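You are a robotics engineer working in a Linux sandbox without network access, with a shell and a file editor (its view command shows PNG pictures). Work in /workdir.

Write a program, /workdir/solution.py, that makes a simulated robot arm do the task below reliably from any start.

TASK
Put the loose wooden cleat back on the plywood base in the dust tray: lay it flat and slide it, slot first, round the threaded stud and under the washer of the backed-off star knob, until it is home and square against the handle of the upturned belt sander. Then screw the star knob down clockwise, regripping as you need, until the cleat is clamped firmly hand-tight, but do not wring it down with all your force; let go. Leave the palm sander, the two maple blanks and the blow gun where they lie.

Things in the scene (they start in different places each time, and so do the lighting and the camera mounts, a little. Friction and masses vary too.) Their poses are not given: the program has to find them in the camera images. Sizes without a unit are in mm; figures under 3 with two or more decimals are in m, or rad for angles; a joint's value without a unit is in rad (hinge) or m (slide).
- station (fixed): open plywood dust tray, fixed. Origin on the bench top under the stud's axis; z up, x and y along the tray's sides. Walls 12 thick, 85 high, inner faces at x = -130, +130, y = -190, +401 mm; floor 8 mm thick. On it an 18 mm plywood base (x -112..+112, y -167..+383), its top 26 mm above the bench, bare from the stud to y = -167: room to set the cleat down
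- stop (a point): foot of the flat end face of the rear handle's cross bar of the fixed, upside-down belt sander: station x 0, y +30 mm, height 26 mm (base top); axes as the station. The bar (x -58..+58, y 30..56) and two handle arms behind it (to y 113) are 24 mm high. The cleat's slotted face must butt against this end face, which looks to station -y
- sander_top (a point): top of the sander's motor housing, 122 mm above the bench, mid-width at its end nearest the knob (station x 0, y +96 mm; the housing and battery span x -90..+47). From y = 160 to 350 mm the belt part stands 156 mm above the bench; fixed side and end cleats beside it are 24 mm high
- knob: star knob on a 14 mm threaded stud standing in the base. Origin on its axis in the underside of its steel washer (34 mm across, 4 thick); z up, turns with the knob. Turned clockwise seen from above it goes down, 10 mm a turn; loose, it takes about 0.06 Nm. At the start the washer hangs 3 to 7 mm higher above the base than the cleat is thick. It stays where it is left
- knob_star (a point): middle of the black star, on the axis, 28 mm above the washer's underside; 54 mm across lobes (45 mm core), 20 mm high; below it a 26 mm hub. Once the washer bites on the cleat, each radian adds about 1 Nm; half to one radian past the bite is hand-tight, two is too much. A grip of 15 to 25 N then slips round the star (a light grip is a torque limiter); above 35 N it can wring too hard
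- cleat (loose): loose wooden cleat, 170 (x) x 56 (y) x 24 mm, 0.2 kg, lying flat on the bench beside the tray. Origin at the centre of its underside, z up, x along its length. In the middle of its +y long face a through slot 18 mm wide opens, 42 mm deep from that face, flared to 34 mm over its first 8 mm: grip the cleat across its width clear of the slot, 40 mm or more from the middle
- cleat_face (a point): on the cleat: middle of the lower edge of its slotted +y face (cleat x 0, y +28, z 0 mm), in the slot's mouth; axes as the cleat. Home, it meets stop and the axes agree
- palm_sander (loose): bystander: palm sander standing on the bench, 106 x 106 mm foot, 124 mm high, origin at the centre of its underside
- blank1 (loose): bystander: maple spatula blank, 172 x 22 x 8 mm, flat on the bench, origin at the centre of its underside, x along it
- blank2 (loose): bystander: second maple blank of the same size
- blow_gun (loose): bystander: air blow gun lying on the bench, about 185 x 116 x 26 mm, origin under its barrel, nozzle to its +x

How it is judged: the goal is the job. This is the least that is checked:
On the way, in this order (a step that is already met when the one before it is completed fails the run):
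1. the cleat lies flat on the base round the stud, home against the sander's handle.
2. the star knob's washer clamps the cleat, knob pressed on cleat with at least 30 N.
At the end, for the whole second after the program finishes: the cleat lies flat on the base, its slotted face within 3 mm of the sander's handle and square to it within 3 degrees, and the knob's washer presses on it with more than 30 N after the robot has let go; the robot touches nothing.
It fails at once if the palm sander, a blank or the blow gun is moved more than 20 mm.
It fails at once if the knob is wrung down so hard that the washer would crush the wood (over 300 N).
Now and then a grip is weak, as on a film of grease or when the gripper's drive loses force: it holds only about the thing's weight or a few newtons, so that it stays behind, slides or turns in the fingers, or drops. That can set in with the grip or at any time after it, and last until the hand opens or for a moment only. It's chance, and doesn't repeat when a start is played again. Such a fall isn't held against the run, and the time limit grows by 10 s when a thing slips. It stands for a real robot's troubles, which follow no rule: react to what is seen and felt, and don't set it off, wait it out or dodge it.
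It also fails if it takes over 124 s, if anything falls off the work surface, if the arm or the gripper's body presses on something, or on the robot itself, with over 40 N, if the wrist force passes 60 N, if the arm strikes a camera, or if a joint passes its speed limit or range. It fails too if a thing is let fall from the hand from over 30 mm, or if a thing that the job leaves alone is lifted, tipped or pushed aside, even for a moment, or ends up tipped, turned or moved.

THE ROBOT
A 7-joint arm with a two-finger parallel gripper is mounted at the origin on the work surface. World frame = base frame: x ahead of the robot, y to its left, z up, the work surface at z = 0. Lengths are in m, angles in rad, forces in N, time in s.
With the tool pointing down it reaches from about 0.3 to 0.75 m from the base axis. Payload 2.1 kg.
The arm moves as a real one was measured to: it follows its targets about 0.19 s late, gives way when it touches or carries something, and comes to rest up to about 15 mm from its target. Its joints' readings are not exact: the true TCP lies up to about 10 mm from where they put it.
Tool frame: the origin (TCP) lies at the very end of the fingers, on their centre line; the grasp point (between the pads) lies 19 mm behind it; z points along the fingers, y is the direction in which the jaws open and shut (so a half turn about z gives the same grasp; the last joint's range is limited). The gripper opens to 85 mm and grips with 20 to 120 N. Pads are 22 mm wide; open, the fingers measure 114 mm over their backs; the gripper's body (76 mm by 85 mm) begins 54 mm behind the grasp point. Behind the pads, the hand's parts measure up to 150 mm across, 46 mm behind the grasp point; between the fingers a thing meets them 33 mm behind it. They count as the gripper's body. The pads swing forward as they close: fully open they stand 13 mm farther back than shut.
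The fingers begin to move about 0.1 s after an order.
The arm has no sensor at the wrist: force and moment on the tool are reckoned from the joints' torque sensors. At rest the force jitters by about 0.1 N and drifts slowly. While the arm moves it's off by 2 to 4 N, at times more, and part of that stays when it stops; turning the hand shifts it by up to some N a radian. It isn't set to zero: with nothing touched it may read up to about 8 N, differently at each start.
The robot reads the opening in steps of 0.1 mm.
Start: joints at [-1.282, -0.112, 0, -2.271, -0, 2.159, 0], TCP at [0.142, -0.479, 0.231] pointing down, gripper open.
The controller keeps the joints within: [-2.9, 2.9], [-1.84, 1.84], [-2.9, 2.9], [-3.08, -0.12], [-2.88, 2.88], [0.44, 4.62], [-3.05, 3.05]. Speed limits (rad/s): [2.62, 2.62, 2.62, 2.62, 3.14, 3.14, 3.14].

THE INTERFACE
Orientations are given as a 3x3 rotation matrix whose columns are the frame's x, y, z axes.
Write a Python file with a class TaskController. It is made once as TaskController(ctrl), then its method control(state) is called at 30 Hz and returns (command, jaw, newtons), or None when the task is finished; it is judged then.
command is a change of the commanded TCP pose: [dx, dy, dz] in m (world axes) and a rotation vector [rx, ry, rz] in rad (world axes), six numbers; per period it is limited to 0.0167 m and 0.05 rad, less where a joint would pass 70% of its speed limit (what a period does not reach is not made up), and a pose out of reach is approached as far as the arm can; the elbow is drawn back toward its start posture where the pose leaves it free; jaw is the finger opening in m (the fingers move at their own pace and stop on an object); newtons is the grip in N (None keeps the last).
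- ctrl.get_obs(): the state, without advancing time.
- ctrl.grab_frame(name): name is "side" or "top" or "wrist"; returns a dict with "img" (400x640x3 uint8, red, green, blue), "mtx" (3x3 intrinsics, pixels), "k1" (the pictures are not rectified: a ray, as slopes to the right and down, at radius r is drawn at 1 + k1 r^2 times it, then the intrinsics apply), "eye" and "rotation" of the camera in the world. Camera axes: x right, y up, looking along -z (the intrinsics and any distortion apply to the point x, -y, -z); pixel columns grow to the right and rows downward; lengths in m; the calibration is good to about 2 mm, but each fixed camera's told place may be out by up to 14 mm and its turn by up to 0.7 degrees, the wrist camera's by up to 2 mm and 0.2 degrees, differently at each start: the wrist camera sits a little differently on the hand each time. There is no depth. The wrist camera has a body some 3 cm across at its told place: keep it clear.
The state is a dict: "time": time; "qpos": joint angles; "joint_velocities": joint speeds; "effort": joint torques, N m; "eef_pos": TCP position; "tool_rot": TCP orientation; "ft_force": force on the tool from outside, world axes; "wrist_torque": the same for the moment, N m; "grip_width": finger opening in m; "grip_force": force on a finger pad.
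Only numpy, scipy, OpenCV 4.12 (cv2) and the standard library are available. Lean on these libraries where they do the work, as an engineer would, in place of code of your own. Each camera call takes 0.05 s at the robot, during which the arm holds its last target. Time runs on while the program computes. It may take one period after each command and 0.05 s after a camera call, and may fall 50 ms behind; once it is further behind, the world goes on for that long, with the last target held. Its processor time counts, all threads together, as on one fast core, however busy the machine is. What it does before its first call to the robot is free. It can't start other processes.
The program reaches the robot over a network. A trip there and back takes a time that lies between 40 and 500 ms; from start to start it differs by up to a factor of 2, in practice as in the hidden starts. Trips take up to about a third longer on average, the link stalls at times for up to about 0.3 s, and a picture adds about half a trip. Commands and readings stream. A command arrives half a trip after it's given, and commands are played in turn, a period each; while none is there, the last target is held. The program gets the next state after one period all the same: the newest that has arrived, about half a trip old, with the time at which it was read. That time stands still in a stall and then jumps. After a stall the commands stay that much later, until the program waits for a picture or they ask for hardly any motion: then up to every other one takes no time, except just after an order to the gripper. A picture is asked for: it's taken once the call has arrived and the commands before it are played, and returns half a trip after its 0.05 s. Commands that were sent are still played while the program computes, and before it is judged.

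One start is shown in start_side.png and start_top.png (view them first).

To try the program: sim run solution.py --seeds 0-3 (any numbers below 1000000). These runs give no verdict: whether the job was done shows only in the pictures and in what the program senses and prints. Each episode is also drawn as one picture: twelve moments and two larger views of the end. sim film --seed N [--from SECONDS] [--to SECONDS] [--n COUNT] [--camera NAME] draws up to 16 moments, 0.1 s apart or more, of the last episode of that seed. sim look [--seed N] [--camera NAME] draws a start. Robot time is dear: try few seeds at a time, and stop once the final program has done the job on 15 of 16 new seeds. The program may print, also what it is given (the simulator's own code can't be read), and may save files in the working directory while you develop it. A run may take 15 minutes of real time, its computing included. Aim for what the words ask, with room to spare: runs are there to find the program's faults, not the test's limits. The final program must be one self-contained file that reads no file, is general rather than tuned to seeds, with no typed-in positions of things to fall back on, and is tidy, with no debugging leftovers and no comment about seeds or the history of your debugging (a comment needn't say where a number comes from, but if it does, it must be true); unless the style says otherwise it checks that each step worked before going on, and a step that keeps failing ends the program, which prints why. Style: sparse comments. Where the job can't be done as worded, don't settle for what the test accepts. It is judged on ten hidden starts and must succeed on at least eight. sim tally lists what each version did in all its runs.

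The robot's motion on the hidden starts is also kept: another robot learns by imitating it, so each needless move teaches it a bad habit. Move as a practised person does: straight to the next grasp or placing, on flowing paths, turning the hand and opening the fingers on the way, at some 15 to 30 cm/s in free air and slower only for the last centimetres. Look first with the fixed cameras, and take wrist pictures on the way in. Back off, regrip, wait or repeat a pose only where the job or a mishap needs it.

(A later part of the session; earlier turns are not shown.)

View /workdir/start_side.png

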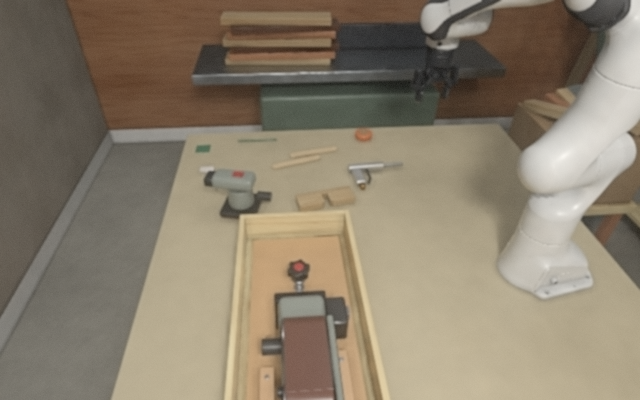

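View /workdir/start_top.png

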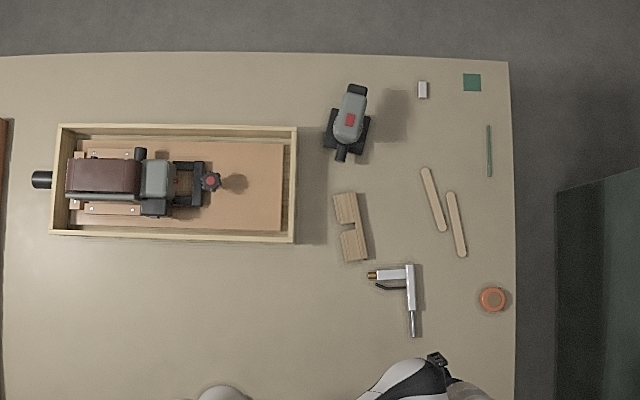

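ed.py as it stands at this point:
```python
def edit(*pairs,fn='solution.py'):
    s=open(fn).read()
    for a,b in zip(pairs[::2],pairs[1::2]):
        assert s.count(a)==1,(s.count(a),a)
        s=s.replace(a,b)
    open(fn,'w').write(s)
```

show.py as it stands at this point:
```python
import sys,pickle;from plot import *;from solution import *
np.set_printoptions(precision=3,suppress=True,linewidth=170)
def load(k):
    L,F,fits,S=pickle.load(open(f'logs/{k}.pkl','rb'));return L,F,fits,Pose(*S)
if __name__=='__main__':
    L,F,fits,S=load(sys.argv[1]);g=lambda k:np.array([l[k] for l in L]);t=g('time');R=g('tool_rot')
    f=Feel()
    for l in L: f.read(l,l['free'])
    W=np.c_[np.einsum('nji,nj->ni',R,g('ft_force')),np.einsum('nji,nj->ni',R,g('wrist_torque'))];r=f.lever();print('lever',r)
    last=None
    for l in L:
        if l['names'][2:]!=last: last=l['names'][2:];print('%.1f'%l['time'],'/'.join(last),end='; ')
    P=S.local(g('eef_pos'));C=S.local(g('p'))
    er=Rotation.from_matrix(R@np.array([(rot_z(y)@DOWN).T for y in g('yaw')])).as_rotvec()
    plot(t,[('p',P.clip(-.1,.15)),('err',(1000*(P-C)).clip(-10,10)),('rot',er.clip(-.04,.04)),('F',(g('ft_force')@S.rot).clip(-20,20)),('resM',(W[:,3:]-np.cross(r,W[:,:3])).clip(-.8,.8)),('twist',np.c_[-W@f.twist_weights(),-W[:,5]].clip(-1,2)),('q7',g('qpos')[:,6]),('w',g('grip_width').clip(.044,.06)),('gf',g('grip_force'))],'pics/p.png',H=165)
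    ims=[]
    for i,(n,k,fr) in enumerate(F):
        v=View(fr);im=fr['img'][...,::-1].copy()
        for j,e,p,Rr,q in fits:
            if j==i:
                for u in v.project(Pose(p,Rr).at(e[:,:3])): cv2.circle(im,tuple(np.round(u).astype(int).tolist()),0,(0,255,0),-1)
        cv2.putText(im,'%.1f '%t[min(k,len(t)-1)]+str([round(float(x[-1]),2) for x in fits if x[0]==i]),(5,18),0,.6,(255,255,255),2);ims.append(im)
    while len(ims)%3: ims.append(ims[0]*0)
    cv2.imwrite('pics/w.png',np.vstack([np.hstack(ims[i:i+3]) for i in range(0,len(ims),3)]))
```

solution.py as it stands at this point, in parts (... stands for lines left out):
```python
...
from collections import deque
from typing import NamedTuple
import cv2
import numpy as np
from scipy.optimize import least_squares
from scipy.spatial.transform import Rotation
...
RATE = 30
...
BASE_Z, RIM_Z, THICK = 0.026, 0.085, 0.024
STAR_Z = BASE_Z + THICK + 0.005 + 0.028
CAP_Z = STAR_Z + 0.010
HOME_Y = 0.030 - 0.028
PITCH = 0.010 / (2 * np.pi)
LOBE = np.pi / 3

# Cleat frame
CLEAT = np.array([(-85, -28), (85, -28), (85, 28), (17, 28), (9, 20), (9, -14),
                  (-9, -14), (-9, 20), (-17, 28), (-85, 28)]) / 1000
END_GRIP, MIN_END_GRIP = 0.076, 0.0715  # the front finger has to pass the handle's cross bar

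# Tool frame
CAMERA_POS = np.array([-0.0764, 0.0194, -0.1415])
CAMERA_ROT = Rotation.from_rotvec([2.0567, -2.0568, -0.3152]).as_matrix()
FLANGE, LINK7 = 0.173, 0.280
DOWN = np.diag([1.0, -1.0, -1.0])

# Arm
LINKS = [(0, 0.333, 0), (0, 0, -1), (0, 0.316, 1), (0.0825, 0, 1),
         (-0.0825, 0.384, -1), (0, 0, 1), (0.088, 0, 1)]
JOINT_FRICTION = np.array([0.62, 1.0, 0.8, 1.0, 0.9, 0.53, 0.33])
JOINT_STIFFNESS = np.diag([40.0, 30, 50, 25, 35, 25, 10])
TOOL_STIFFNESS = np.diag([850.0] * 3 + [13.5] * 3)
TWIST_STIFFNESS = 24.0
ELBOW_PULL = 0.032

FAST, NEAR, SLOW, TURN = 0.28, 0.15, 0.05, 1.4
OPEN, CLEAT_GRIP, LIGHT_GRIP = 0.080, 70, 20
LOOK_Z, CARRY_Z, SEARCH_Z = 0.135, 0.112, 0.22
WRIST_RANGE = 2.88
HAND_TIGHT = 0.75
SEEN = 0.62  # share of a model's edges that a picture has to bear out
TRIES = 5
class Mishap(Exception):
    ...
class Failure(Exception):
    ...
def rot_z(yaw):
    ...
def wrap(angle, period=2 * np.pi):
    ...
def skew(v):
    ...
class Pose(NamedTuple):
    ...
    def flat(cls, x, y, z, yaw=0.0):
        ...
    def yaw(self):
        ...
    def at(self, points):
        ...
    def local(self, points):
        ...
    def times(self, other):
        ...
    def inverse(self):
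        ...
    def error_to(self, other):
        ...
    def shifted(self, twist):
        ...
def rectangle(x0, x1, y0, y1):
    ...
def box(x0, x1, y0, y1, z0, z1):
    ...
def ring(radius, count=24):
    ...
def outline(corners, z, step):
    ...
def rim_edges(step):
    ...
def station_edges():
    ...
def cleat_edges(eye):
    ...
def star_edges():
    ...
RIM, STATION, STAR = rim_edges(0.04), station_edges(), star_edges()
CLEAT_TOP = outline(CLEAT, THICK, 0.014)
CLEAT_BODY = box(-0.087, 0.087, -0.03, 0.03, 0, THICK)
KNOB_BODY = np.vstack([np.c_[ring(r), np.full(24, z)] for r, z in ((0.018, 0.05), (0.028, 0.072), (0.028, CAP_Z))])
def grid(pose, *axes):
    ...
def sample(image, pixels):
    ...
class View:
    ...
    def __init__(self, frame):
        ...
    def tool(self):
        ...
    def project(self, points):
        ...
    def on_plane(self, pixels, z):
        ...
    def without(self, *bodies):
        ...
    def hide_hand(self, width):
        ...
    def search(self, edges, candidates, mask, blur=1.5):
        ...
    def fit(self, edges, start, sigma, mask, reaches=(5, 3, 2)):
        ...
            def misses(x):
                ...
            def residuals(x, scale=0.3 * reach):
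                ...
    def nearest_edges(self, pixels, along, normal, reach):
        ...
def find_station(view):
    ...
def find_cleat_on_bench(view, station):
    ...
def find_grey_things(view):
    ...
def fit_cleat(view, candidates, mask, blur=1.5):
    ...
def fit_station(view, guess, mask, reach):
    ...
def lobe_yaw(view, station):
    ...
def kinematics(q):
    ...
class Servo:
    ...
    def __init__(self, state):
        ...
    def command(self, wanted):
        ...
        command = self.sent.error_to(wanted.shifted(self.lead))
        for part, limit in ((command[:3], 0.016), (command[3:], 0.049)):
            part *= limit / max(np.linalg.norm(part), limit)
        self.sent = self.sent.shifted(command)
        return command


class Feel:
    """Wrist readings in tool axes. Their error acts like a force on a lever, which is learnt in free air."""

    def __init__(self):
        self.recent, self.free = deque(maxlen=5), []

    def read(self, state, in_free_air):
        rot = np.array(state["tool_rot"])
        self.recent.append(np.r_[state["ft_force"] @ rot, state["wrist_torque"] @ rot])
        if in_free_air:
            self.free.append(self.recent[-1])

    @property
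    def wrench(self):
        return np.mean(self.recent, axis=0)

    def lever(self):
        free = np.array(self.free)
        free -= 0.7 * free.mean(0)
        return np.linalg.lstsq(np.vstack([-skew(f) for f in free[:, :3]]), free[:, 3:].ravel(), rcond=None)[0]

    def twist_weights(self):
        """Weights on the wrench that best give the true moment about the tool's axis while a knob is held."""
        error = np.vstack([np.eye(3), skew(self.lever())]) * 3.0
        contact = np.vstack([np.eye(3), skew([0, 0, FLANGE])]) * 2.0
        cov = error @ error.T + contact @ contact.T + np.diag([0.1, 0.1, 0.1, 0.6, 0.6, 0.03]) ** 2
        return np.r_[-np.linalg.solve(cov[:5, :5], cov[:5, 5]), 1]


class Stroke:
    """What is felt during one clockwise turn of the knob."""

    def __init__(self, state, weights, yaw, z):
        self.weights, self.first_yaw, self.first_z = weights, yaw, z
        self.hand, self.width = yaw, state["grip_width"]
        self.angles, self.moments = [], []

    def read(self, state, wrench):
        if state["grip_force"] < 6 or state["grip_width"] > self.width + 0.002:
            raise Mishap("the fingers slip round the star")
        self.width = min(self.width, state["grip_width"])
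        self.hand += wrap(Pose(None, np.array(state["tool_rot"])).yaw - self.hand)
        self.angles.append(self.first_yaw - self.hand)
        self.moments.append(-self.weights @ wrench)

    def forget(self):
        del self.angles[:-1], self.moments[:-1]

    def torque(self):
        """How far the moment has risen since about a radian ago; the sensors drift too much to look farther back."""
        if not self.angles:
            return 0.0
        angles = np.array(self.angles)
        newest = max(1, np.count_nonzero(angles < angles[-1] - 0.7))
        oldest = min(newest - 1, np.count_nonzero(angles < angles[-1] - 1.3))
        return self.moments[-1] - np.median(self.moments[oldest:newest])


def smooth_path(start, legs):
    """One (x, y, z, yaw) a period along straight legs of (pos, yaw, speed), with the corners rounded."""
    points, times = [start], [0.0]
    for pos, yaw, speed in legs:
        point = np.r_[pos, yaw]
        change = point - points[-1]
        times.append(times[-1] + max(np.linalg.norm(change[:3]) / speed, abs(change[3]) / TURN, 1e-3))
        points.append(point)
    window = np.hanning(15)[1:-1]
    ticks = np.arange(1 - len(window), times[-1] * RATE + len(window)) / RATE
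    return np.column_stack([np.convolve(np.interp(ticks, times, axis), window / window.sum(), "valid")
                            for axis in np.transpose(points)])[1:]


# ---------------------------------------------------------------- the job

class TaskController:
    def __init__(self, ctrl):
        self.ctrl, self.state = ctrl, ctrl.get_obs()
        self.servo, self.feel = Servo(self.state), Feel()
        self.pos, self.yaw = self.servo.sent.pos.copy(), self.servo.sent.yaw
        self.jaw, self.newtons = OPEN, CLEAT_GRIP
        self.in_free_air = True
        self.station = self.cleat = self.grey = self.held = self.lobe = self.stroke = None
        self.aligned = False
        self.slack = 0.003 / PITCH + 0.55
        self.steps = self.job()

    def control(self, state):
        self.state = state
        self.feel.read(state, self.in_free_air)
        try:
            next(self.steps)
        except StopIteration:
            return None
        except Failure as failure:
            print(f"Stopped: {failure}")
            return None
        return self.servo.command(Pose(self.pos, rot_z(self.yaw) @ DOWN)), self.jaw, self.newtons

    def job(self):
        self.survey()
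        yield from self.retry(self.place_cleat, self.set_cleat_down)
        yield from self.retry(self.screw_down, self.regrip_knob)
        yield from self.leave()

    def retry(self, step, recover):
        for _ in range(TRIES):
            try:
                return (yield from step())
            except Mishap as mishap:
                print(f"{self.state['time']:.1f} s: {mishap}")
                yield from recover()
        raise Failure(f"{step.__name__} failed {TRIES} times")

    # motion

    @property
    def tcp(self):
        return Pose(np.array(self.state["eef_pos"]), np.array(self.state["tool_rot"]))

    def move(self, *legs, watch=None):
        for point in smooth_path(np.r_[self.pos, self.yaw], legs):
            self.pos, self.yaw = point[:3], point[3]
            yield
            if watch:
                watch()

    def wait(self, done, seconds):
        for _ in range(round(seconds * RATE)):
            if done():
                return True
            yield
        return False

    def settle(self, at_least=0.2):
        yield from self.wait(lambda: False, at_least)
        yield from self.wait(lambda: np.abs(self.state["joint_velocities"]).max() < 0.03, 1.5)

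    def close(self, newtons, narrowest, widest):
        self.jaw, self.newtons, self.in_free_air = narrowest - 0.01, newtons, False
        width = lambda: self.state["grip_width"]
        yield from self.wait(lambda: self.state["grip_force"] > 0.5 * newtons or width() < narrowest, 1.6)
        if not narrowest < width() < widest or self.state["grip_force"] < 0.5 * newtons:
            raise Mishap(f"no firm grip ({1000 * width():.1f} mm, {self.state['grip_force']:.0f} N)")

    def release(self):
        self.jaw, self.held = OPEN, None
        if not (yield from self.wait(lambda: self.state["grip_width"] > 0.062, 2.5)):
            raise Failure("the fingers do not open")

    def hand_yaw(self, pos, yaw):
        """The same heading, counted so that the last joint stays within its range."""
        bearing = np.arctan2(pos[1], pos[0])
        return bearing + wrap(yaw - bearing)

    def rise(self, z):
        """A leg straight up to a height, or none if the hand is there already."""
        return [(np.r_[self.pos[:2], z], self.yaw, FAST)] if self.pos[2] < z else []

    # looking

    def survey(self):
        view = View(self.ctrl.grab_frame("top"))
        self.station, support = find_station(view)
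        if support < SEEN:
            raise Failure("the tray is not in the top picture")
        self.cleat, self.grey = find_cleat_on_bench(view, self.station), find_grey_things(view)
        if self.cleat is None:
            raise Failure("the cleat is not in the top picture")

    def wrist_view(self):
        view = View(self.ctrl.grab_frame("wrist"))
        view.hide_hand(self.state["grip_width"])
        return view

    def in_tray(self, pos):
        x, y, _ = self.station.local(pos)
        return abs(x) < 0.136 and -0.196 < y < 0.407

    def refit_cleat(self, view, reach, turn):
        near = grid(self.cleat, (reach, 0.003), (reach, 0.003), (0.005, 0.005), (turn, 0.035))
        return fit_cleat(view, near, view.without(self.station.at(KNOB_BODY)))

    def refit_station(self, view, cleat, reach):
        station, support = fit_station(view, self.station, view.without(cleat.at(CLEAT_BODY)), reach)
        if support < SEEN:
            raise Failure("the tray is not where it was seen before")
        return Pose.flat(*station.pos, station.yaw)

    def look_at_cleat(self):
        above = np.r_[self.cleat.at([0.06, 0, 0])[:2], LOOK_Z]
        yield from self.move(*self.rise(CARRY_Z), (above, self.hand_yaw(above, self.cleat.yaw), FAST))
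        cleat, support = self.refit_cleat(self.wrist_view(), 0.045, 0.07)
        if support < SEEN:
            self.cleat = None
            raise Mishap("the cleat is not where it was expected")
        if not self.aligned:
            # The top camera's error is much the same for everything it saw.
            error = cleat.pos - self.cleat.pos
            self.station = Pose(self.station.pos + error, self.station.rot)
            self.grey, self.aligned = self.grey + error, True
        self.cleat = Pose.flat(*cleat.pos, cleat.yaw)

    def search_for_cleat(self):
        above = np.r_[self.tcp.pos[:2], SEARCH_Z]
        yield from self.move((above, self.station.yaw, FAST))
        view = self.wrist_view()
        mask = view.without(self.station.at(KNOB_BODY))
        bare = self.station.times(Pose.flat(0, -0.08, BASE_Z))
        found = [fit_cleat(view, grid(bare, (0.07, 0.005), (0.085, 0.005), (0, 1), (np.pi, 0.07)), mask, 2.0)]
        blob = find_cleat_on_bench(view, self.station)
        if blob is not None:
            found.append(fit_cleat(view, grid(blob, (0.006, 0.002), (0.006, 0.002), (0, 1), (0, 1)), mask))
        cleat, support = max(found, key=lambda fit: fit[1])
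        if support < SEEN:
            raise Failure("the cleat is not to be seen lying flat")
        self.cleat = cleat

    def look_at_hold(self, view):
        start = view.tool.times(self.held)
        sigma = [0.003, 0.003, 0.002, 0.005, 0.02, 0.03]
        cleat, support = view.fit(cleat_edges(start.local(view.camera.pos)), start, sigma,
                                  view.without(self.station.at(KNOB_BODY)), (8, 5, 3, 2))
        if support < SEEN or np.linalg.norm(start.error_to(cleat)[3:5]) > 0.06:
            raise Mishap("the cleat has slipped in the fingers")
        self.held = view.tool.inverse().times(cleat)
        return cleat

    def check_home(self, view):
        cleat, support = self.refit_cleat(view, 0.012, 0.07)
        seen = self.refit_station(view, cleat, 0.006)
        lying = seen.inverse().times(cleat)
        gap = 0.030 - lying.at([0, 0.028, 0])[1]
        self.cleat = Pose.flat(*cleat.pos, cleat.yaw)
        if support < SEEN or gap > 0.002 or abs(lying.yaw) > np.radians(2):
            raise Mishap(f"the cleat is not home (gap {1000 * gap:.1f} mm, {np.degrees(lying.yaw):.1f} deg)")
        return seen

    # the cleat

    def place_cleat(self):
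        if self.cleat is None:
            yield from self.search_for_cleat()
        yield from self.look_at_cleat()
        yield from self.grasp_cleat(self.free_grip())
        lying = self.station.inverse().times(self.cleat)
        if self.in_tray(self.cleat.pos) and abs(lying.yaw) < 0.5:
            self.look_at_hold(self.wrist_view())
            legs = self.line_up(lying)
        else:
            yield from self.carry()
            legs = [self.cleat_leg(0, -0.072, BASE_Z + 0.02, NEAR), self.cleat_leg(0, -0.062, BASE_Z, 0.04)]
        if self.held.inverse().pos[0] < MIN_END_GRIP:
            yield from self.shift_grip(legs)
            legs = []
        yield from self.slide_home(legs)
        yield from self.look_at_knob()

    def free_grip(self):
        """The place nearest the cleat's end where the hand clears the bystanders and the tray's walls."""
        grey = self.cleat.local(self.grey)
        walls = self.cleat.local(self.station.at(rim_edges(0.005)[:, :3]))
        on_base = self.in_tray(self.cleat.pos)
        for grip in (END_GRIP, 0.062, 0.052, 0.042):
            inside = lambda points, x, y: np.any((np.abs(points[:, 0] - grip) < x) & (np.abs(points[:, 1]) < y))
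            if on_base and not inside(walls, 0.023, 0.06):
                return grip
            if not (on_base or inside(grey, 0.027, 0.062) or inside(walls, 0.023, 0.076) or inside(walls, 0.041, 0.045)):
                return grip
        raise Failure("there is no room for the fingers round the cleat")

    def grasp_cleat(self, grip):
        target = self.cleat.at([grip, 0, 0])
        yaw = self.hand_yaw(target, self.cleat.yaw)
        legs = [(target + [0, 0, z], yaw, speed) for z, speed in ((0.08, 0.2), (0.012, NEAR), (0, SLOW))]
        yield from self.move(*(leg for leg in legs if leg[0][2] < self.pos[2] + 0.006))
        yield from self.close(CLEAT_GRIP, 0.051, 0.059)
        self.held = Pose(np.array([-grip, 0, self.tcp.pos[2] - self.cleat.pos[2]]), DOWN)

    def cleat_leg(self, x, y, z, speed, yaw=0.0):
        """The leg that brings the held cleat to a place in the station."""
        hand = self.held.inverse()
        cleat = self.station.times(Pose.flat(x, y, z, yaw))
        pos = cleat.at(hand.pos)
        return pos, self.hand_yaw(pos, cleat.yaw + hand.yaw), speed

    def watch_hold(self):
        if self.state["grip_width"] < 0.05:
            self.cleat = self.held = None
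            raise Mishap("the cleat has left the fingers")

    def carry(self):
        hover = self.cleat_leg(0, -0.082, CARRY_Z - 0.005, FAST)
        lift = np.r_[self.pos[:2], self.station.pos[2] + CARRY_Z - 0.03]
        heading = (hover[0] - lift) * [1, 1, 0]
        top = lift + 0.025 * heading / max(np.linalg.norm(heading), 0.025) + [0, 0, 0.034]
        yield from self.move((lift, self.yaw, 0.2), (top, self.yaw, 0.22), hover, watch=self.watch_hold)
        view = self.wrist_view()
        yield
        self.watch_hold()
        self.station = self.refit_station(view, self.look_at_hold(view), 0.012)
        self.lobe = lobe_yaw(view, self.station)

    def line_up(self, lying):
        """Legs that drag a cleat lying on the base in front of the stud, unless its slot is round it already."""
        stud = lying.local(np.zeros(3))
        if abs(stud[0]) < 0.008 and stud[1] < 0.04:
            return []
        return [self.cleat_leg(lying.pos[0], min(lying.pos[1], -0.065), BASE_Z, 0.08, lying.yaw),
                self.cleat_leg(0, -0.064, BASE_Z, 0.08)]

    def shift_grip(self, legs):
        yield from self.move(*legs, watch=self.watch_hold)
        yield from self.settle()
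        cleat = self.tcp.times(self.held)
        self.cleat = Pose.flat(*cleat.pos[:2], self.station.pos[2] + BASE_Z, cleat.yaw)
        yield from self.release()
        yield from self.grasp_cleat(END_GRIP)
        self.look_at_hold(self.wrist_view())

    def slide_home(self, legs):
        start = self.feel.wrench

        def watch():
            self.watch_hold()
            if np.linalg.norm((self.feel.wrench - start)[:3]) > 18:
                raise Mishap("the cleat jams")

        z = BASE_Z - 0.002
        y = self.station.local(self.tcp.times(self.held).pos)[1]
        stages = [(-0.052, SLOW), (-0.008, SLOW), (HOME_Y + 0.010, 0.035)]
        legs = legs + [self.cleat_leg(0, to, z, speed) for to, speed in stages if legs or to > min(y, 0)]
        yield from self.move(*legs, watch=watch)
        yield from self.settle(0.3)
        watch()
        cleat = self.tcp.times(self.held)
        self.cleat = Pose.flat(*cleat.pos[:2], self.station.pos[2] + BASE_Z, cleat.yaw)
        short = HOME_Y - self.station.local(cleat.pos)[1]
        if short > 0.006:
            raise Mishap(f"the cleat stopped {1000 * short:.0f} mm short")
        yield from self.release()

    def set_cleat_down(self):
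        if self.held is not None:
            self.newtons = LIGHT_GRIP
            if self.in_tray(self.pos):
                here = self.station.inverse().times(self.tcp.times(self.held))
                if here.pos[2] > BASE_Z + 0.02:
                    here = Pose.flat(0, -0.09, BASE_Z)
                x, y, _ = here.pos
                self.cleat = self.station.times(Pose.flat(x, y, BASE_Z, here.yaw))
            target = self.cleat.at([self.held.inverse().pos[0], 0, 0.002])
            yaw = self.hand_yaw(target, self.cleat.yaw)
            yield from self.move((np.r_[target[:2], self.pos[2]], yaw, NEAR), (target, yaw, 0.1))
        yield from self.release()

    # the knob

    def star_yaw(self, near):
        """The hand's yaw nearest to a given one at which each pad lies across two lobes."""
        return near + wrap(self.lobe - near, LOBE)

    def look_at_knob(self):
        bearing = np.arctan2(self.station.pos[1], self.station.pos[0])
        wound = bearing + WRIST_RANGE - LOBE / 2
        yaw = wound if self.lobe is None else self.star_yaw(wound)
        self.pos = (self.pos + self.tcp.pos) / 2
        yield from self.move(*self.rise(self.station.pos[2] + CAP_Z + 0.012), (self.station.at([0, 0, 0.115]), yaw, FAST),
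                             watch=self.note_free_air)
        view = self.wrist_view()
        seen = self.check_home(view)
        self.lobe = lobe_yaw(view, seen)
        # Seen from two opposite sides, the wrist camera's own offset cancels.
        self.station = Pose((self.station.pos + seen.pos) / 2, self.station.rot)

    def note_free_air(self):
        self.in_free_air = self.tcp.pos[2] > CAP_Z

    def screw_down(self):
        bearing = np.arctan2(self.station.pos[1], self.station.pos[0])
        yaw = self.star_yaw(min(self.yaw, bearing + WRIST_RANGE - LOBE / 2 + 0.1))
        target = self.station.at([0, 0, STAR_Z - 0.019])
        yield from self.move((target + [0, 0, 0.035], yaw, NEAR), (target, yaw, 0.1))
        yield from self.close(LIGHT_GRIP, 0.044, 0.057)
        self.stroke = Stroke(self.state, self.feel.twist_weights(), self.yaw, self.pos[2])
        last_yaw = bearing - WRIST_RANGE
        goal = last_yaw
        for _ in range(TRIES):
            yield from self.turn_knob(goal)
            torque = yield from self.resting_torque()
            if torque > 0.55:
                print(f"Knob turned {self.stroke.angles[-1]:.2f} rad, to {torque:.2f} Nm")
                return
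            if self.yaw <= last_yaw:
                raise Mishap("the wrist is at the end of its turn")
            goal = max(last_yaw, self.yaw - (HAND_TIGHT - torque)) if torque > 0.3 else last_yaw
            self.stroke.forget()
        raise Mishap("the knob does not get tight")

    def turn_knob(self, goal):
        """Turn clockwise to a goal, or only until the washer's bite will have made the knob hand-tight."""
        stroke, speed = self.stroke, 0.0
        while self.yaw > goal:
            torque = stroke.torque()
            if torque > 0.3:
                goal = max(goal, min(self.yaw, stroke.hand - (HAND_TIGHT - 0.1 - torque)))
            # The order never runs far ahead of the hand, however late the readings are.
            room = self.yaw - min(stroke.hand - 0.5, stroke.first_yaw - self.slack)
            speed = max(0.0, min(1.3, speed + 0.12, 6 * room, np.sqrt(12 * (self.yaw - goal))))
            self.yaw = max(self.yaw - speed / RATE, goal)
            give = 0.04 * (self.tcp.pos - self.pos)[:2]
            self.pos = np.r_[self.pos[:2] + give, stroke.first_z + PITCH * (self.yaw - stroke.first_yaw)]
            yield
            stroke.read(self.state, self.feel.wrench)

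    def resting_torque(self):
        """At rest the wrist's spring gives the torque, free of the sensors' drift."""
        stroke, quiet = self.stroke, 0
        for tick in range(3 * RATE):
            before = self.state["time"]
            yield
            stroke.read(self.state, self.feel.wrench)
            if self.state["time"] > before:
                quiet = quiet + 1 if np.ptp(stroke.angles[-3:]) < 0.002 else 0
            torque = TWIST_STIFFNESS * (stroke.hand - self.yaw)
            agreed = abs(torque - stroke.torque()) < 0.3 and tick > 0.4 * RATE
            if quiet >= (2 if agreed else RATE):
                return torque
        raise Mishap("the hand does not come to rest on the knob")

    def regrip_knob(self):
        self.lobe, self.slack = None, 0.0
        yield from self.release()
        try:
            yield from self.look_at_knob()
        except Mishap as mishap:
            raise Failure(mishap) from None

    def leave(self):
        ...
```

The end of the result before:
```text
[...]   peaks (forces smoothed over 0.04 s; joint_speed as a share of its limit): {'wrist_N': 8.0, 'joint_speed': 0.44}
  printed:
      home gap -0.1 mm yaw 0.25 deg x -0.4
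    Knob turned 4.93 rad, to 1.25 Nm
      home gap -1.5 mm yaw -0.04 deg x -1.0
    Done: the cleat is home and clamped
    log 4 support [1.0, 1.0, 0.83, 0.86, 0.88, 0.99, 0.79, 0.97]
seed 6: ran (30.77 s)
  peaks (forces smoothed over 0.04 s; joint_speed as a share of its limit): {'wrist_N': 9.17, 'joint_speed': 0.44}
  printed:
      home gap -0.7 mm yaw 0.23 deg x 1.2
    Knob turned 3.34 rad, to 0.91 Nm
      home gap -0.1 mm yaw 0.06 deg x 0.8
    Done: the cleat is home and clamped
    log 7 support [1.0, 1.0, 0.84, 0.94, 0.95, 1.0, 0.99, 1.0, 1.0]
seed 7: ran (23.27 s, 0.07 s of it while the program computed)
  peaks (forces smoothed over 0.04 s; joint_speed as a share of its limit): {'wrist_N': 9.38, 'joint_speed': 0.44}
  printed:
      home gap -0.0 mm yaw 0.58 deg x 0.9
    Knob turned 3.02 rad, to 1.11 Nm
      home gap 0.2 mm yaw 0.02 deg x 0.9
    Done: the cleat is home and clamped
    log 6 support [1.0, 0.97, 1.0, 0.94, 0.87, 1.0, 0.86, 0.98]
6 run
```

```bash
cd /workdir; cat > summ.py <<'E'
from show import *
pan=[];pan2=[];N=75
for k in sys.argv[1:]:
    L,F,fits,S=load(k);g=lambda k:np.array([l[k] for l in L]);t=g('time');R=g('tool_rot')
    f=Feel()
    for l in L: f.read(l,l['free'] and l['time']<8)
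    r=f.lever()
    for l in L: f.read(l,l['free'] and l['time']>=8)
    W=np.c_[np.einsum('nji,nj->ni',R,g('ft_force')),np.einsum('nji,nj->ni',R,g('wrist_torque'))]
    has=lambda n:np.array([n in l['names'] for l in L])
    if not has('resting_torque').any(): continue
    i=np.nonzero(has('resting_torque'))[0][-1];j=i+np.argmax(g('grip_force')[i:]<1)
    yaw=np.unwrap(np.arctan2(R[:,1,0],R[:,0,0]));e=wrap(yaw-g('yaw'))
    P=S.local(g('eef_pos'));C=S.local(g('p'));m=has('slide_home')&(P[:,1]>-.035)&(P[:,1]<-.02);m2=has('slide_home')&(P[:,1]>-.02)&(P[:,1]<-.003)
    print(k,'r',r,f.lever(),'drop %.2f'%(W[j+3:j+7,5].mean()-W[j-5:j-1,5].mean()),'spring %.2f %.2f after %.2f'%(24*e[i],24*e[j-2],24*e[j+12]),'rest %.1fs'%(has('resting_torque').sum()/30),'slide err x,z',1000*(P-C)[m][:,[0,2]].mean(0),'lead %.2f'%e[has('turn_knob')][-10])
    tw=-W@f.twist_weights();a=np.nonzero(has('turn_knob'))[0][0];n=np.arange(a,a+240).clip(0,len(t)-1);pan.append((k,np.c_[tw[n]-tw[a],W[a,5]-W[n,5],(yaw[a]-yaw[n])/4].clip(-.4,1.5)))
    a=np.nonzero(has('carry'))[0][0];n=np.arange(a,a+N);res=W[:,3:]-np.cross(r,W[:,:3]);ex=np.cross(np.array([-.076,0,0])-r,[0,0,2.])
    pan2.append((k,np.c_[(res-ex)[n,:2].clip(-.3,.3),P[n,2]]))
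plot(np.arange(240)/30,pan,'pics/p.png',W=900,H=160);plot(np.arange(N)/30,pan2,'pics/p2.png',W=800,H=160)
cv2.imwrite('pics/p.png',np.hstack([cv2.imread('pics/p.png'),cv2.imread('pics/p2.png')]))
E
python3 summ.py 1 2 3 4 5 6 7
```

View /workdir/pics/p.png

```text
2 r [-0.043  0.026  0.144] [-0.044  0.03   0.14 ] drop 1.06 spring 1.19 1.08 after 0.08 rest 0.8s slide err x,z [1.393 4.255] lead 0.40
3 r [0.037 0.007 0.069] [0.039 0.016 0.079] drop 0.86 spring 1.08 0.97 after 0.08 rest 0.9s slide err x,z [-1.221  1.89 ] lead 0.42
4 r [-0.122 -0.175  0.304] [-0.12  -0.17   0.309] drop 0.82 spring 1.26 1.13 after 0.08 rest 2.6s slide err x,z [0.922 2.199] lead 0.41
5 r [-0.005  0.077 -0.022] [-0.002  0.076 -0.024] drop 0.94 spring 1.13 1.02 after 0.09 rest 0.9s slide err x,z [1.326 3.289] lead 0.44
6 r [ 0.048 -0.043  0.123] [ 0.05  -0.043  0.122] drop 0.83 spring 1.12 1.02 after 0.08 rest 0.9s slide err x,z [2.151 4.414] lead 0.41
7 r [-0.09   0.136  0.15 ] [-0.099  0.136  0.156] drop 0.73 spring 0.91 0.91 after 0.08 rest 2.6s slide err x,z [2.373 4.67 ] lead 0.42
```

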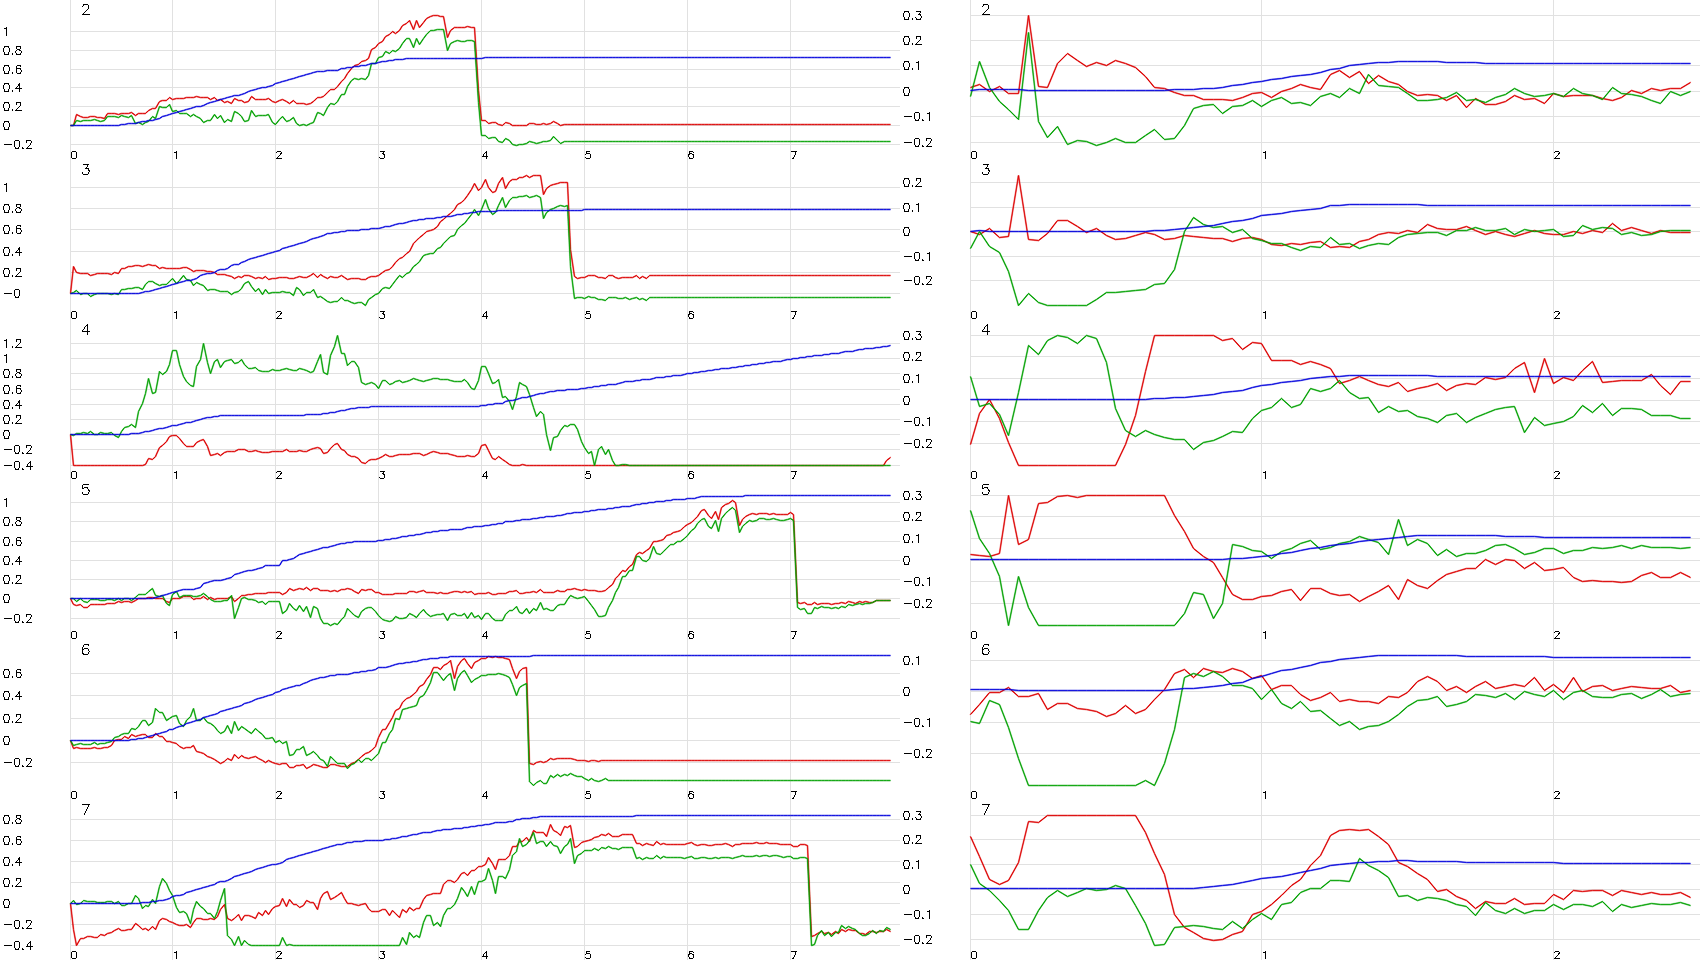

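```bash
cd /workdir; cat > a5.py <<'E'
from show import *
D=[]
for k in range(8):
    L,F,fits,S=load(k);L=[l for i,l in enumerate(L) if i==0 or l['time']>L[i-1]['time']];g=lambda k:np.array([l[k] for l in L]);t=g('time');R=g('tool_rot')
    v=np.array([kinematics(l['qpos'])[2]@l['joint_velocities'] for l in L])
    W=np.c_[np.einsum('nji,nj->ni',R,g('ft_force')),np.einsum('nji,nj->ni',R,g('wrist_torque'))]
    n=4;a=np.zeros_like(v);a[n:]=(v[n:]-v[:-n])/(t[n:]-t[:-n])[:,None];Wm=np.array([W[max(0,i-n):i+1].mean(0) for i in range(len(t))])
    a=np.c_[np.einsum('nji,nj->ni',R,a[:,:3]),np.einsum('nji,nj->ni',R,a[:,3:])]
    ok=np.r_[np.zeros(n,bool),t[n:]-t[:-n]<.4]
    has=lambda n:np.array([n in l['names'] for l in L]);z=g('eef_pos')[:,2]
    c=has('carry');c&=z>z[c][0]+.012
    D.append((Wm,a,g('free')&ok&(t<8),c&ok,t))
def run(x,out=False):
    m,cz,mc=x;res=[];pan=[]
    for k,(W,a,fr,c,t) in enumerate(D):
        Fi=-m*a[:,:3];F=W[:,:3]-Fi;M=W[:,3:]-np.cross([0,0,cz],Fi)
        r=np.linalg.lstsq(np.vstack([-skew(f) for f in F[fr]]),M[fr].ravel(),rcond=None)[0]
        e=M-np.cross(r,F);Fc=mc*(np.array([0,0,9.81])-a[:,:3]);ec=e-np.cross(np.array([-.076,0,.16])-r,Fc)
        res+=[e[fr].ravel(),ec[c].ravel()]
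        if out: print(k,r,e[fr].std(0),ec[c].mean(0),ec[c].std(0),'half-weight sig',np.cross(-r,[0,0,1.])[:2]-np.cross(np.array([-.076,0,0])-r,[0,0,2.])[:2]);pan.append((str(k),np.resize(ec[c],(45,3))))
    if out: plot(np.arange(45)/30,pan,'pics/p.png',W=700,H=130)
    return np.concatenate(res)
r=least_squares(run,[1,.06,.2],loss='soft_l1',f_scale=.05);print(r.x);run(r.x,True)
E
python3 a5.py
```

```text
[1.509 0.098 0.226]
0 [ 0.011 -0.048  0.177] [0.015 0.01  0.007] [-0.005 -0.033 -0.009] [0.006 0.009 0.003] half-weight sig [-0.048 -0.163]
1 [0.082 0.023 0.025] [0.006 0.024 0.005] [-0.006 -0.013  0.009] [0.006 0.01  0.005] half-weight sig [ 0.023 -0.234]
2 [-0.047  0.027  0.149] [0.006 0.015 0.004] [-0.004 -0.038 -0.009] [0.01  0.011 0.005] half-weight sig [ 0.027 -0.105]
3 [0.038 0.009 0.077] [0.011 0.016 0.005] [-0.005 -0.04  -0.001] [0.01  0.029 0.004] half-weight sig [ 0.009 -0.19 ]
4 [-0.121 -0.165  0.301] [0.012 0.017 0.01 ] [ 0.034 -0.049 -0.008] [0.009 0.01  0.013] half-weight sig [-0.165 -0.031]
5 [-0.002  0.078 -0.042] [0.009 0.016 0.005] [-0.051  0.027 -0.   ] [0.01  0.012 0.006] half-weight sig [ 0.078 -0.15 ]
6 [ 0.048 -0.046  0.125] [0.011 0.01  0.005] [ 0.007 -0.046  0.001] [0.006 0.007 0.004] half-weight sig [-0.046 -0.2  ]
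7 [-0.108  0.139  0.154] [0.013 0.019 0.01 ] [ 0.005 -0.026 -0.002] [0.008 0.012 0.008] half-weight sig [ 0.139 -0.044]
```

```bash
cd /workdir; python3 - <<'E'
from ed import edit
s=open('solution.py').read()
def between(a,b,new):
    global s
    i=s.index(a);j=s.index(b,i);s=s[:i]+new+s[j:]
between('class Feel:','    def twist_weights','''class Feel:
    """Wrist readings in tool axes, less the hand's inertia. Their error acts like a force on a lever."""

    def __init__(self):
        self.recent, self.free = deque(maxlen=5), []
        self.wrench, self.acceleration = np.zeros(6), np.zeros(3)
        self.lever, self.bias = np.zeros(3), np.zeros(3)
        self.smooth = False

    def read(self, state, in_free_air):
        if self.recent and state["time"] <= self.recent[-1][0]:
            return
        rot = np.array(state["tool_rot"])
        velocity = kinematics(state["qpos"])[2][:3] @ state["joint_velocities"]
        self.recent.append((state["time"], velocity, np.r_[state["ft_force"] @ rot, state["wrist_torque"] @ rot]))
        times, velocities, wrenches = map(np.array, zip(*self.recent))
        self.smooth = len(times) == 5 and np.diff(times).max() < 0.11
        self.acceleration = (velocity - velocities[0]) @ rot / max(np.ptp(times), 0.03)
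        inertia = -HAND_MASS * self.acceleration
        self.wrench = wrenches.mean(0) - np.r_[inertia, np.cross(HAND_CENTRE, inertia)]
        if in_free_air and self.smooth:
            self.free.append(self.wrench)

    def calibrate(self):
        """Learn the lever from what was read in free air."""
        free = np.array(self.free)
        rows = [np.c_[-skew(force), np.eye(3)] for force in free[:, :3]] + [np.c_[np.zeros((3, 3)), np.eye(3)]]
        fit = np.linalg.lstsq(np.vstack(rows), np.r_[free[:, 3:].ravel(), 0, 0, 0], rcond=None)[0]
        self.lever, self.bias = fit[:3], fit[3:]

    def unexplained_moment(self, mass, centre):
        """The tilting moment that a load with this centre in the tool frame does not account for."""
        load = mass * (np.array([0, 0, 9.81]) - self.acceleration)
        expected = np.cross(centre + [0, 0, FLANGE], load) + np.cross(self.lever, self.wrench[:3] - load) + self.bias
        return np.linalg.norm((self.wrench[3:] - expected)[:2])

''')
s=s.replace('skew(self.lever())','skew(self.lever)')
between('    def forget(self)','def smooth_path','''    def forget(self):
        del self.angles[:-3], self.moments[:-3]

    def torque(self):
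        """How far the moment has risen since about a radian ago; the sensors drift too much to look farther back."""
        angles = np.array(self.angles)
        if len(angles) < 2 or angles[-1] < angles[0] + 0.003:
            return 0.0
        newest = np.count_nonzero(angles < max(angles[-1] - 0.7, angles[0] + 0.003))
        oldest = min(newest - 1, np.count_nonzero(angles < angles[-1] - 1.3))
        return self.moments[-1] - np.median(self.moments[oldest:newest])


''')
between('    def close(','    def release','''    def close(self, newtons, narrowest, widest):
        firm = lambda: self.state["grip_force"] > 0.5 * newtons
        for _ in range(2):
            self.jaw, self.newtons, self.in_free_air = narrowest - 0.01, newtons, False
            yield from self.wait(lambda: firm() or self.state["grip_width"] < narrowest, 1.5)
            if not narrowest < self.state["grip_width"] < widest:
                break
            if firm():
                return
            yield from self.release()
        raise Mishap(f"no firm grip ({1000 * self.state['grip_width']:.1f} mm, {self.state['grip_force']:.0f} N)")

''')
between('    def search_for_cleat','    def look_at_hold','''    def search_for_cleat(self):
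        """Look on the bench and on the base, round the place where the cleat was lost."""
        lost = Pose.flat(*self.tcp.at([-END_GRIP, 0, 0])[:2], self.station.pos[2], self.station.yaw)
        above = lost.at([0.03, 0, SEARCH_Z])
        yield from self.move(*self.rise(CARRY_Z), (above, self.hand_yaw(above, lost.yaw), FAST))
        view = self.wrist_view()
        mask = view.without(self.station.at(KNOB_BODY))
        places = grid(lost, (0.078, 0.006), (0.132, 0.006), (0, 1), (np.pi, 0.08))
        inside = self.in_tray(places[:, :3])
        fits = []
        for candidates in (places[~inside], places[inside] + [0, 0, BASE_Z, 0]):
            if len(candidates):
                rough = view.search(CLEAT_TOP, candidates, mask, 2.5)
                near = grid(rough, (0.008, 0.002), (0.008, 0.002), (0, 1), (0.08, 0.02))
                fits.append(fit_cleat(view, np.vstack([near, near + [0, 0, 0, np.pi]]), mask))
        self.cleat, support = max(fits, key=lambda fit: fit[1])
        if support < SEEN:
            raise Failure("the cleat is not to be seen lying flat")

''')
between('    def carry(','    def line_up','''    def carry(self):
        self.feel.calibrate()
        hover = self.cleat_leg(0, -0.082, CARRY_Z - 0.005, FAST)
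        airborne = self.tcp.pos[2] + 0.012
        lift = np.r_[self.pos[:2], self.station.pos[2] + CARRY_Z - 0.03]
        heading = (hover[0] - lift) * [1, 1, 0]
        top = lift + 0.025 * heading / max(np.linalg.norm(heading), 0.025) + [0, 0, 0.034]

        def feels_wrong():
            if self.grip_gone():
                return True
            return (self.feel.smooth and self.tcp.pos[2] > airborne + 0.012
                    and self.feel.unexplained_moment(CLEAT_MASS, self.held.pos) > 0.09)

        if not (yield from self.move((lift, self.yaw, 0.2), (top, self.yaw, 0.22), hover, stop=feels_wrong)):
            yield from self.look_at_hold()
            yield from self.move(*self.rise(top[2] - 0.005), hover, stop=self.grip_gone)
        view, cleat = yield from self.look_at_hold()
        self.station = self.refit_station(view, cleat, 0.012)
        self.lobe = lobe_yaw(view, self.station)

''')
between('    def move(','    def wait(','''    def move(self, *legs, stop=lambda: False):
        """Follow the legs; False if told to stop on the way."""
        for point in smooth_path(np.r_[self.pos, self.yaw], legs):
            self.pos, self.yaw = point[:3], point[3]
            yield
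            if stop():
                return False
        return True

''')
between('    def look_at_hold','    def check_home','''    def look_at_hold(self):
        """Measure how the cleat sits in the fingers; gives the picture and the cleat's pose in it."""
        if self.grip_gone():
            raise Mishap("the grip on the cleat has given way")
        view = self.wrist_view()
        start = view.tool.times(self.held)
        sigma = [0.003, 0.003, 0.002, 0.005, 0.02, 0.03]
        cleat, support = view.fit(cleat_edges(start.local(view.camera.pos)), start, sigma,
                                  view.without(self.station.at(KNOB_BODY)), (8, 5, 3, 2))
        yield
        if self.grip_gone() or support < SEEN or np.linalg.norm(start.error_to(cleat)[3:5]) > 0.06:
            raise Mishap("the cleat has slipped in the fingers")
        self.held = view.tool.inverse().times(cleat)
        return view, cleat

''')
between('    def watch_hold','    def carry','''    def grip_gone(self):
        return self.state["grip_width"] < 0.05 or self.state["grip_force"] < 0.3 * CLEAT_GRIP

    def held_cleat_on_base(self):
        cleat = self.tcp.times(self.held)
        return Pose.flat(*cleat.pos[:2], self.station.pos[2] + BASE_Z, cleat.yaw)

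''')
between('    def shift_grip','    # the knob','''    def push(self, legs):
        start = self.feel.wrench[:3]
        blocked = lambda: np.linalg.norm(self.feel.wrench[:3] - start) > 18
        if not (yield from self.move(*legs, stop=lambda: self.grip_gone() or blocked())):
            raise Mishap("the cleat jams" if blocked() else "the grip on the cleat has given way")
        yield from self.settle()
        self.cleat = self.held_cleat_on_base()

    def shift_grip(self, legs):
        yield from self.push(legs)
        yield from self.release()
        yield from self.grasp_cleat(END_GRIP)
        yield from self.look_at_hold()

    def slide_home(self, legs):
        """Ordering the cleat a little into the base and past the handle lets the arm's spring press it there."""
        y = -np.inf if legs else self.station.local(self.held_cleat_on_base().pos)[1]
        legs = legs + [self.cleat_leg(0, to, BASE_Z - 0.002, SLOW) for to in (-0.052, -0.008) if to > y]
        yield from self.push(legs + [self.cleat_leg(0, HOME_Y + 0.010, BASE_Z - 0.002, 0.035)])
        short = HOME_Y - self.station.local(self.cleat.pos)[1]
        if short > 0.006:
            raise Mishap(f"the cleat stopped {1000 * short:.0f} mm short")
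        yield from self.release()

    def set_cleat_down(self):
        """Lower a cleat that is still in the fingers onto the base, or back where it was taken from."""
        dropped = lambda: self.state["grip_width"] < 0.05
        if self.held is not None and not dropped():
            if self.in_tray(self.pos):
                high = self.station.local(self.pos)[2] > BASE_Z + 0.025
                self.cleat = self.station.times(Pose.flat(0, -0.09, BASE_Z)) if high else self.held_cleat_on_base()
            self.newtons = LIGHT_GRIP
            target = self.cleat.at(self.held.inverse().pos + [0, 0, 0.002])
            yaw = self.hand_yaw(target, self.cleat.yaw)
            yield from self.move((np.r_[target[:2], self.pos[2]], yaw, NEAR), (target, yaw, 0.1), stop=dropped)
        if self.held is not None and dropped():
            self.cleat = None
        yield from self.release()

''')
between('    def turn_knob','    def regrip_knob','''    def turn_knob(self, goal):
        """Turn clockwise to a goal, or only until the washer's bite will have made the knob hand-tight."""
        stroke, speed = self.stroke, 0.0
        free_until = stroke.first_yaw - self.slack
        while self.yaw > goal:
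            torque = stroke.torque()
            if torque > 0.3 and stroke.hand < free_until:
                goal = max(goal, min(self.yaw, stroke.hand - (HAND_TIGHT - 0.1 - torque)))
            # The order never runs far ahead of the hand, however late the readings are.
            room = self.yaw - min(stroke.hand, free_until) + self.run_ahead
            speed = max(0.0, min(1.3, speed + 0.12, 6 * room, np.sqrt(12 * (self.yaw - goal))))
            self.yaw = max(self.yaw - speed / RATE, goal)
            give = 0.04 * (self.tcp.pos - self.pos)[:2]
            self.pos = np.r_[self.pos[:2] + give, stroke.first_z + PITCH * (self.yaw - stroke.first_yaw)]
            yield
            stroke.read(self.state, self.feel.wrench)

    def resting_torque(self):
        """At rest the wrist's spring gives the torque, free of the sensors' drift."""
        stroke, fresh = self.stroke, []
        for tick in range(4 * RATE):
            before = self.state["time"]
            yield
            stroke.read(self.state, self.feel.wrench)
            if self.state["time"] > before and tick > 0.3 * RATE:
                fresh.append(stroke.hand)
            torque = TWIST_STIFFNESS * (stroke.hand - self.yaw) - 0.08
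            needed = 4 if stroke.torque() > 0.3 and torque < 1.3 else 20
            if len(fresh) >= needed and np.ptp(fresh[-needed:]) < 0.0012 * needed:
                return torque
        raise Mishap("the hand does not come to rest on the knob")

''')
open('solution.py','w').write(s)
edit('TWIST_STIFFNESS = 24.0','TWIST_STIFFNESS = 22.0',
'DOWN = np.diag','HAND_MASS, HAND_CENTRE = 1.5, np.array([0, 0, 0.098])  # as felt in the readings, from the flange\nDOWN = np.diag',
'END_GRIP, MIN_END','CLEAT_MASS = 0.2\nEND_GRIP, MIN_END',
'self.slack = 0.003 / PITCH + 0.55','self.slack, self.run_ahead = 0.003 / PITCH, 0.5',
'''        x, y, _ = self.station.local(pos)
        return abs(x) < 0.136 and -0.196 < y < 0.407''','''        x, y, _ = self.station.local(pos).T
        return (np.abs(x) < 0.136) & (y > -0.196) & (y < 0.407)''',
'''            self.look_at_hold(self.wrist_view())
            legs''','''            yield from self.look_at_hold()
            legs''',
'''FAST),
                             watch=self.note_free_air)''','''FAST))''',
'''
    def note_free_air(self):
        self.in_free_air = self.tcp.pos[2] > CAP_Z
''','',
'''        self.feel.read(state, self.in_free_air)''','''        self.feel.read(state, self.jaw == OPEN and self.tcp.pos[2] > CAP_Z)''',
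'''        self.in_free_air = True
''','',
'self.jaw, self.newtons, self.in_free_air = narrowest - 0.01, newtons, False','self.jaw, self.newtons = narrowest - 0.01, newtons',
'''        self.stroke = Stroke(''','''        self.feel.calibrate()
        self.stroke = Stroke(''',
'''        self.lobe, self.slack = None, 0.0
''','''        self.lobe, self.slack, self.run_ahead = None, 0.0, 0.35
''',
'''    def settle(self, at_least=0.2):
        yield from self.wait(lambda: False, at_least)''','''    def settle(self):
        yield from self.wait(lambda: False, 0.3)''',
'airborne = self.tcp.pos[2] + 0.012','airborne = self.tcp.pos[2] + 0.025','airborne + 0.012','airborne')
edit("free=s.in_free_air","free=s.jaw==OPEN and st['eef_pos'][2]>CAP_Z,um=s.feel.unexplained_moment(CLEAT_MASS,s.held.pos) if s.held is not None and s.feel.smooth and 'carry' in names and st['eef_pos'][2]>.028 else 0",
"print('log',k,","print('log',k,'um %.3f'%max(l['um'] for l in s.log),",fn='wrap.txt')
edit("r=f.lever();","f.calibrate();r=f.lever;",fn='show.py')
E
cat > a6.py <<'E'
from show import *
for k in range(8):
    L,F,fits,S=load(k);f=Feel();um=[];z0=None
    for l in L:
        f.read(l,l['jaw']==OPEN and l['eef_pos'][2]>CAP_Z)
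        if 'carry' in l['names']:
            if z0 is None: f.calibrate();z0=l['eef_pos'][2]
            if l['eef_pos'][2]>z0+.025 and f.smooth: um.append(f.unexplained_moment(.2,np.array([-.076 if k!=7 else -.062,0,0])))
    print(k,f.lever,f.bias,np.max(um).round(3),np.mean(um).round(3),len(um))
E
python3 a6.py
cat > fault.txt <<'E'

class TaskController(TaskController):
    n=0;on=False;over=False
    def fault(s,out,names,st):
        if PHASE in names and not s.over: s.n+=1
        if s.n==TICK and not s.over and not s.on: s.on=True;s.left=DUR;print('  FAULT at',st['time'])
        if s.on:
            s.left-=1
            if out[1]>.07 or s.left<0: s.on=False;s.over=True
            else: return out[0],WIDTH,out[2]
        return out
    def control(s,st):
        if HIDE and s.on and st['grip_width']>.05 and 'turn_knob'!=PHASE: st=dict(st,grip_force=max(st['grip_force'],70.))
        return super().control(st)
E
cat > inj.sh <<'E'
# phase tick dur width hide seeds
(cat solution.py wrap.txt fault.txt; echo "PHASE,TICK,DUR,WIDTH,HIDE='$1',$2,$3,$4,$5") > inj.py; sim run inj.py --seeds $6
E
bash inj.sh carry 1 999 .0558 1 12
```

```text
0 [ 0.013 -0.051  0.177] [0.017 0.006 0.006] 0.024 0.011 28
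1 [0.081 0.024 0.028] [ 0.002 -0.023  0.005] 0.07 0.05 44
2 [-0.051  0.03   0.148] [-0.006 -0.025  0.006] 0.039 0.02 38
3 [0.045 0.008 0.068] [ 0.004 -0.02  -0.   ] 0.035 0.021 40
4 [-0.122 -0.165  0.307] [ 0.012 -0.032 -0.   ] 0.131 0.108 46
5 [-0.007  0.075 -0.042] [ 0.007 -0.015  0.003] 0.096 0.079 29
6 [ 0.052 -0.046  0.124] [ 0.018 -0.029 -0.003] 0.024 0.011 32
7 [-0.107  0.138  0.153] [ 0.001 -0.002  0.007] 0.053 0.032 33
seed 12: ran (33.15 s, 0.08 s of it while the program computed)
  peaks (forces smoothed over 0.04 s; joint_speed as a share of its limit): {'wrist_N': 8.88, 'joint_speed': 0.44}
  printed:
      FAULT at 5.2
    6.8 s: the cleat has slipped in the fingers
      home gap -0.9 mm yaw 0.31 deg x 1.7
    Knob turned 3.06 rad, to 1.12 Nm
      home gap -0.8 mm yaw 0.27 deg x 1.4
    Done: the cleat is home and clamped
    log 8 um 0.109 support [1.0, 1.0, 0.49, 1.0, 0.96, 0.92, 0.95, 1.0, 0.95, 0.98, 1.0]
seed 12 drawn, picture: /workdir/pics/film_23_12.png
1 run
```

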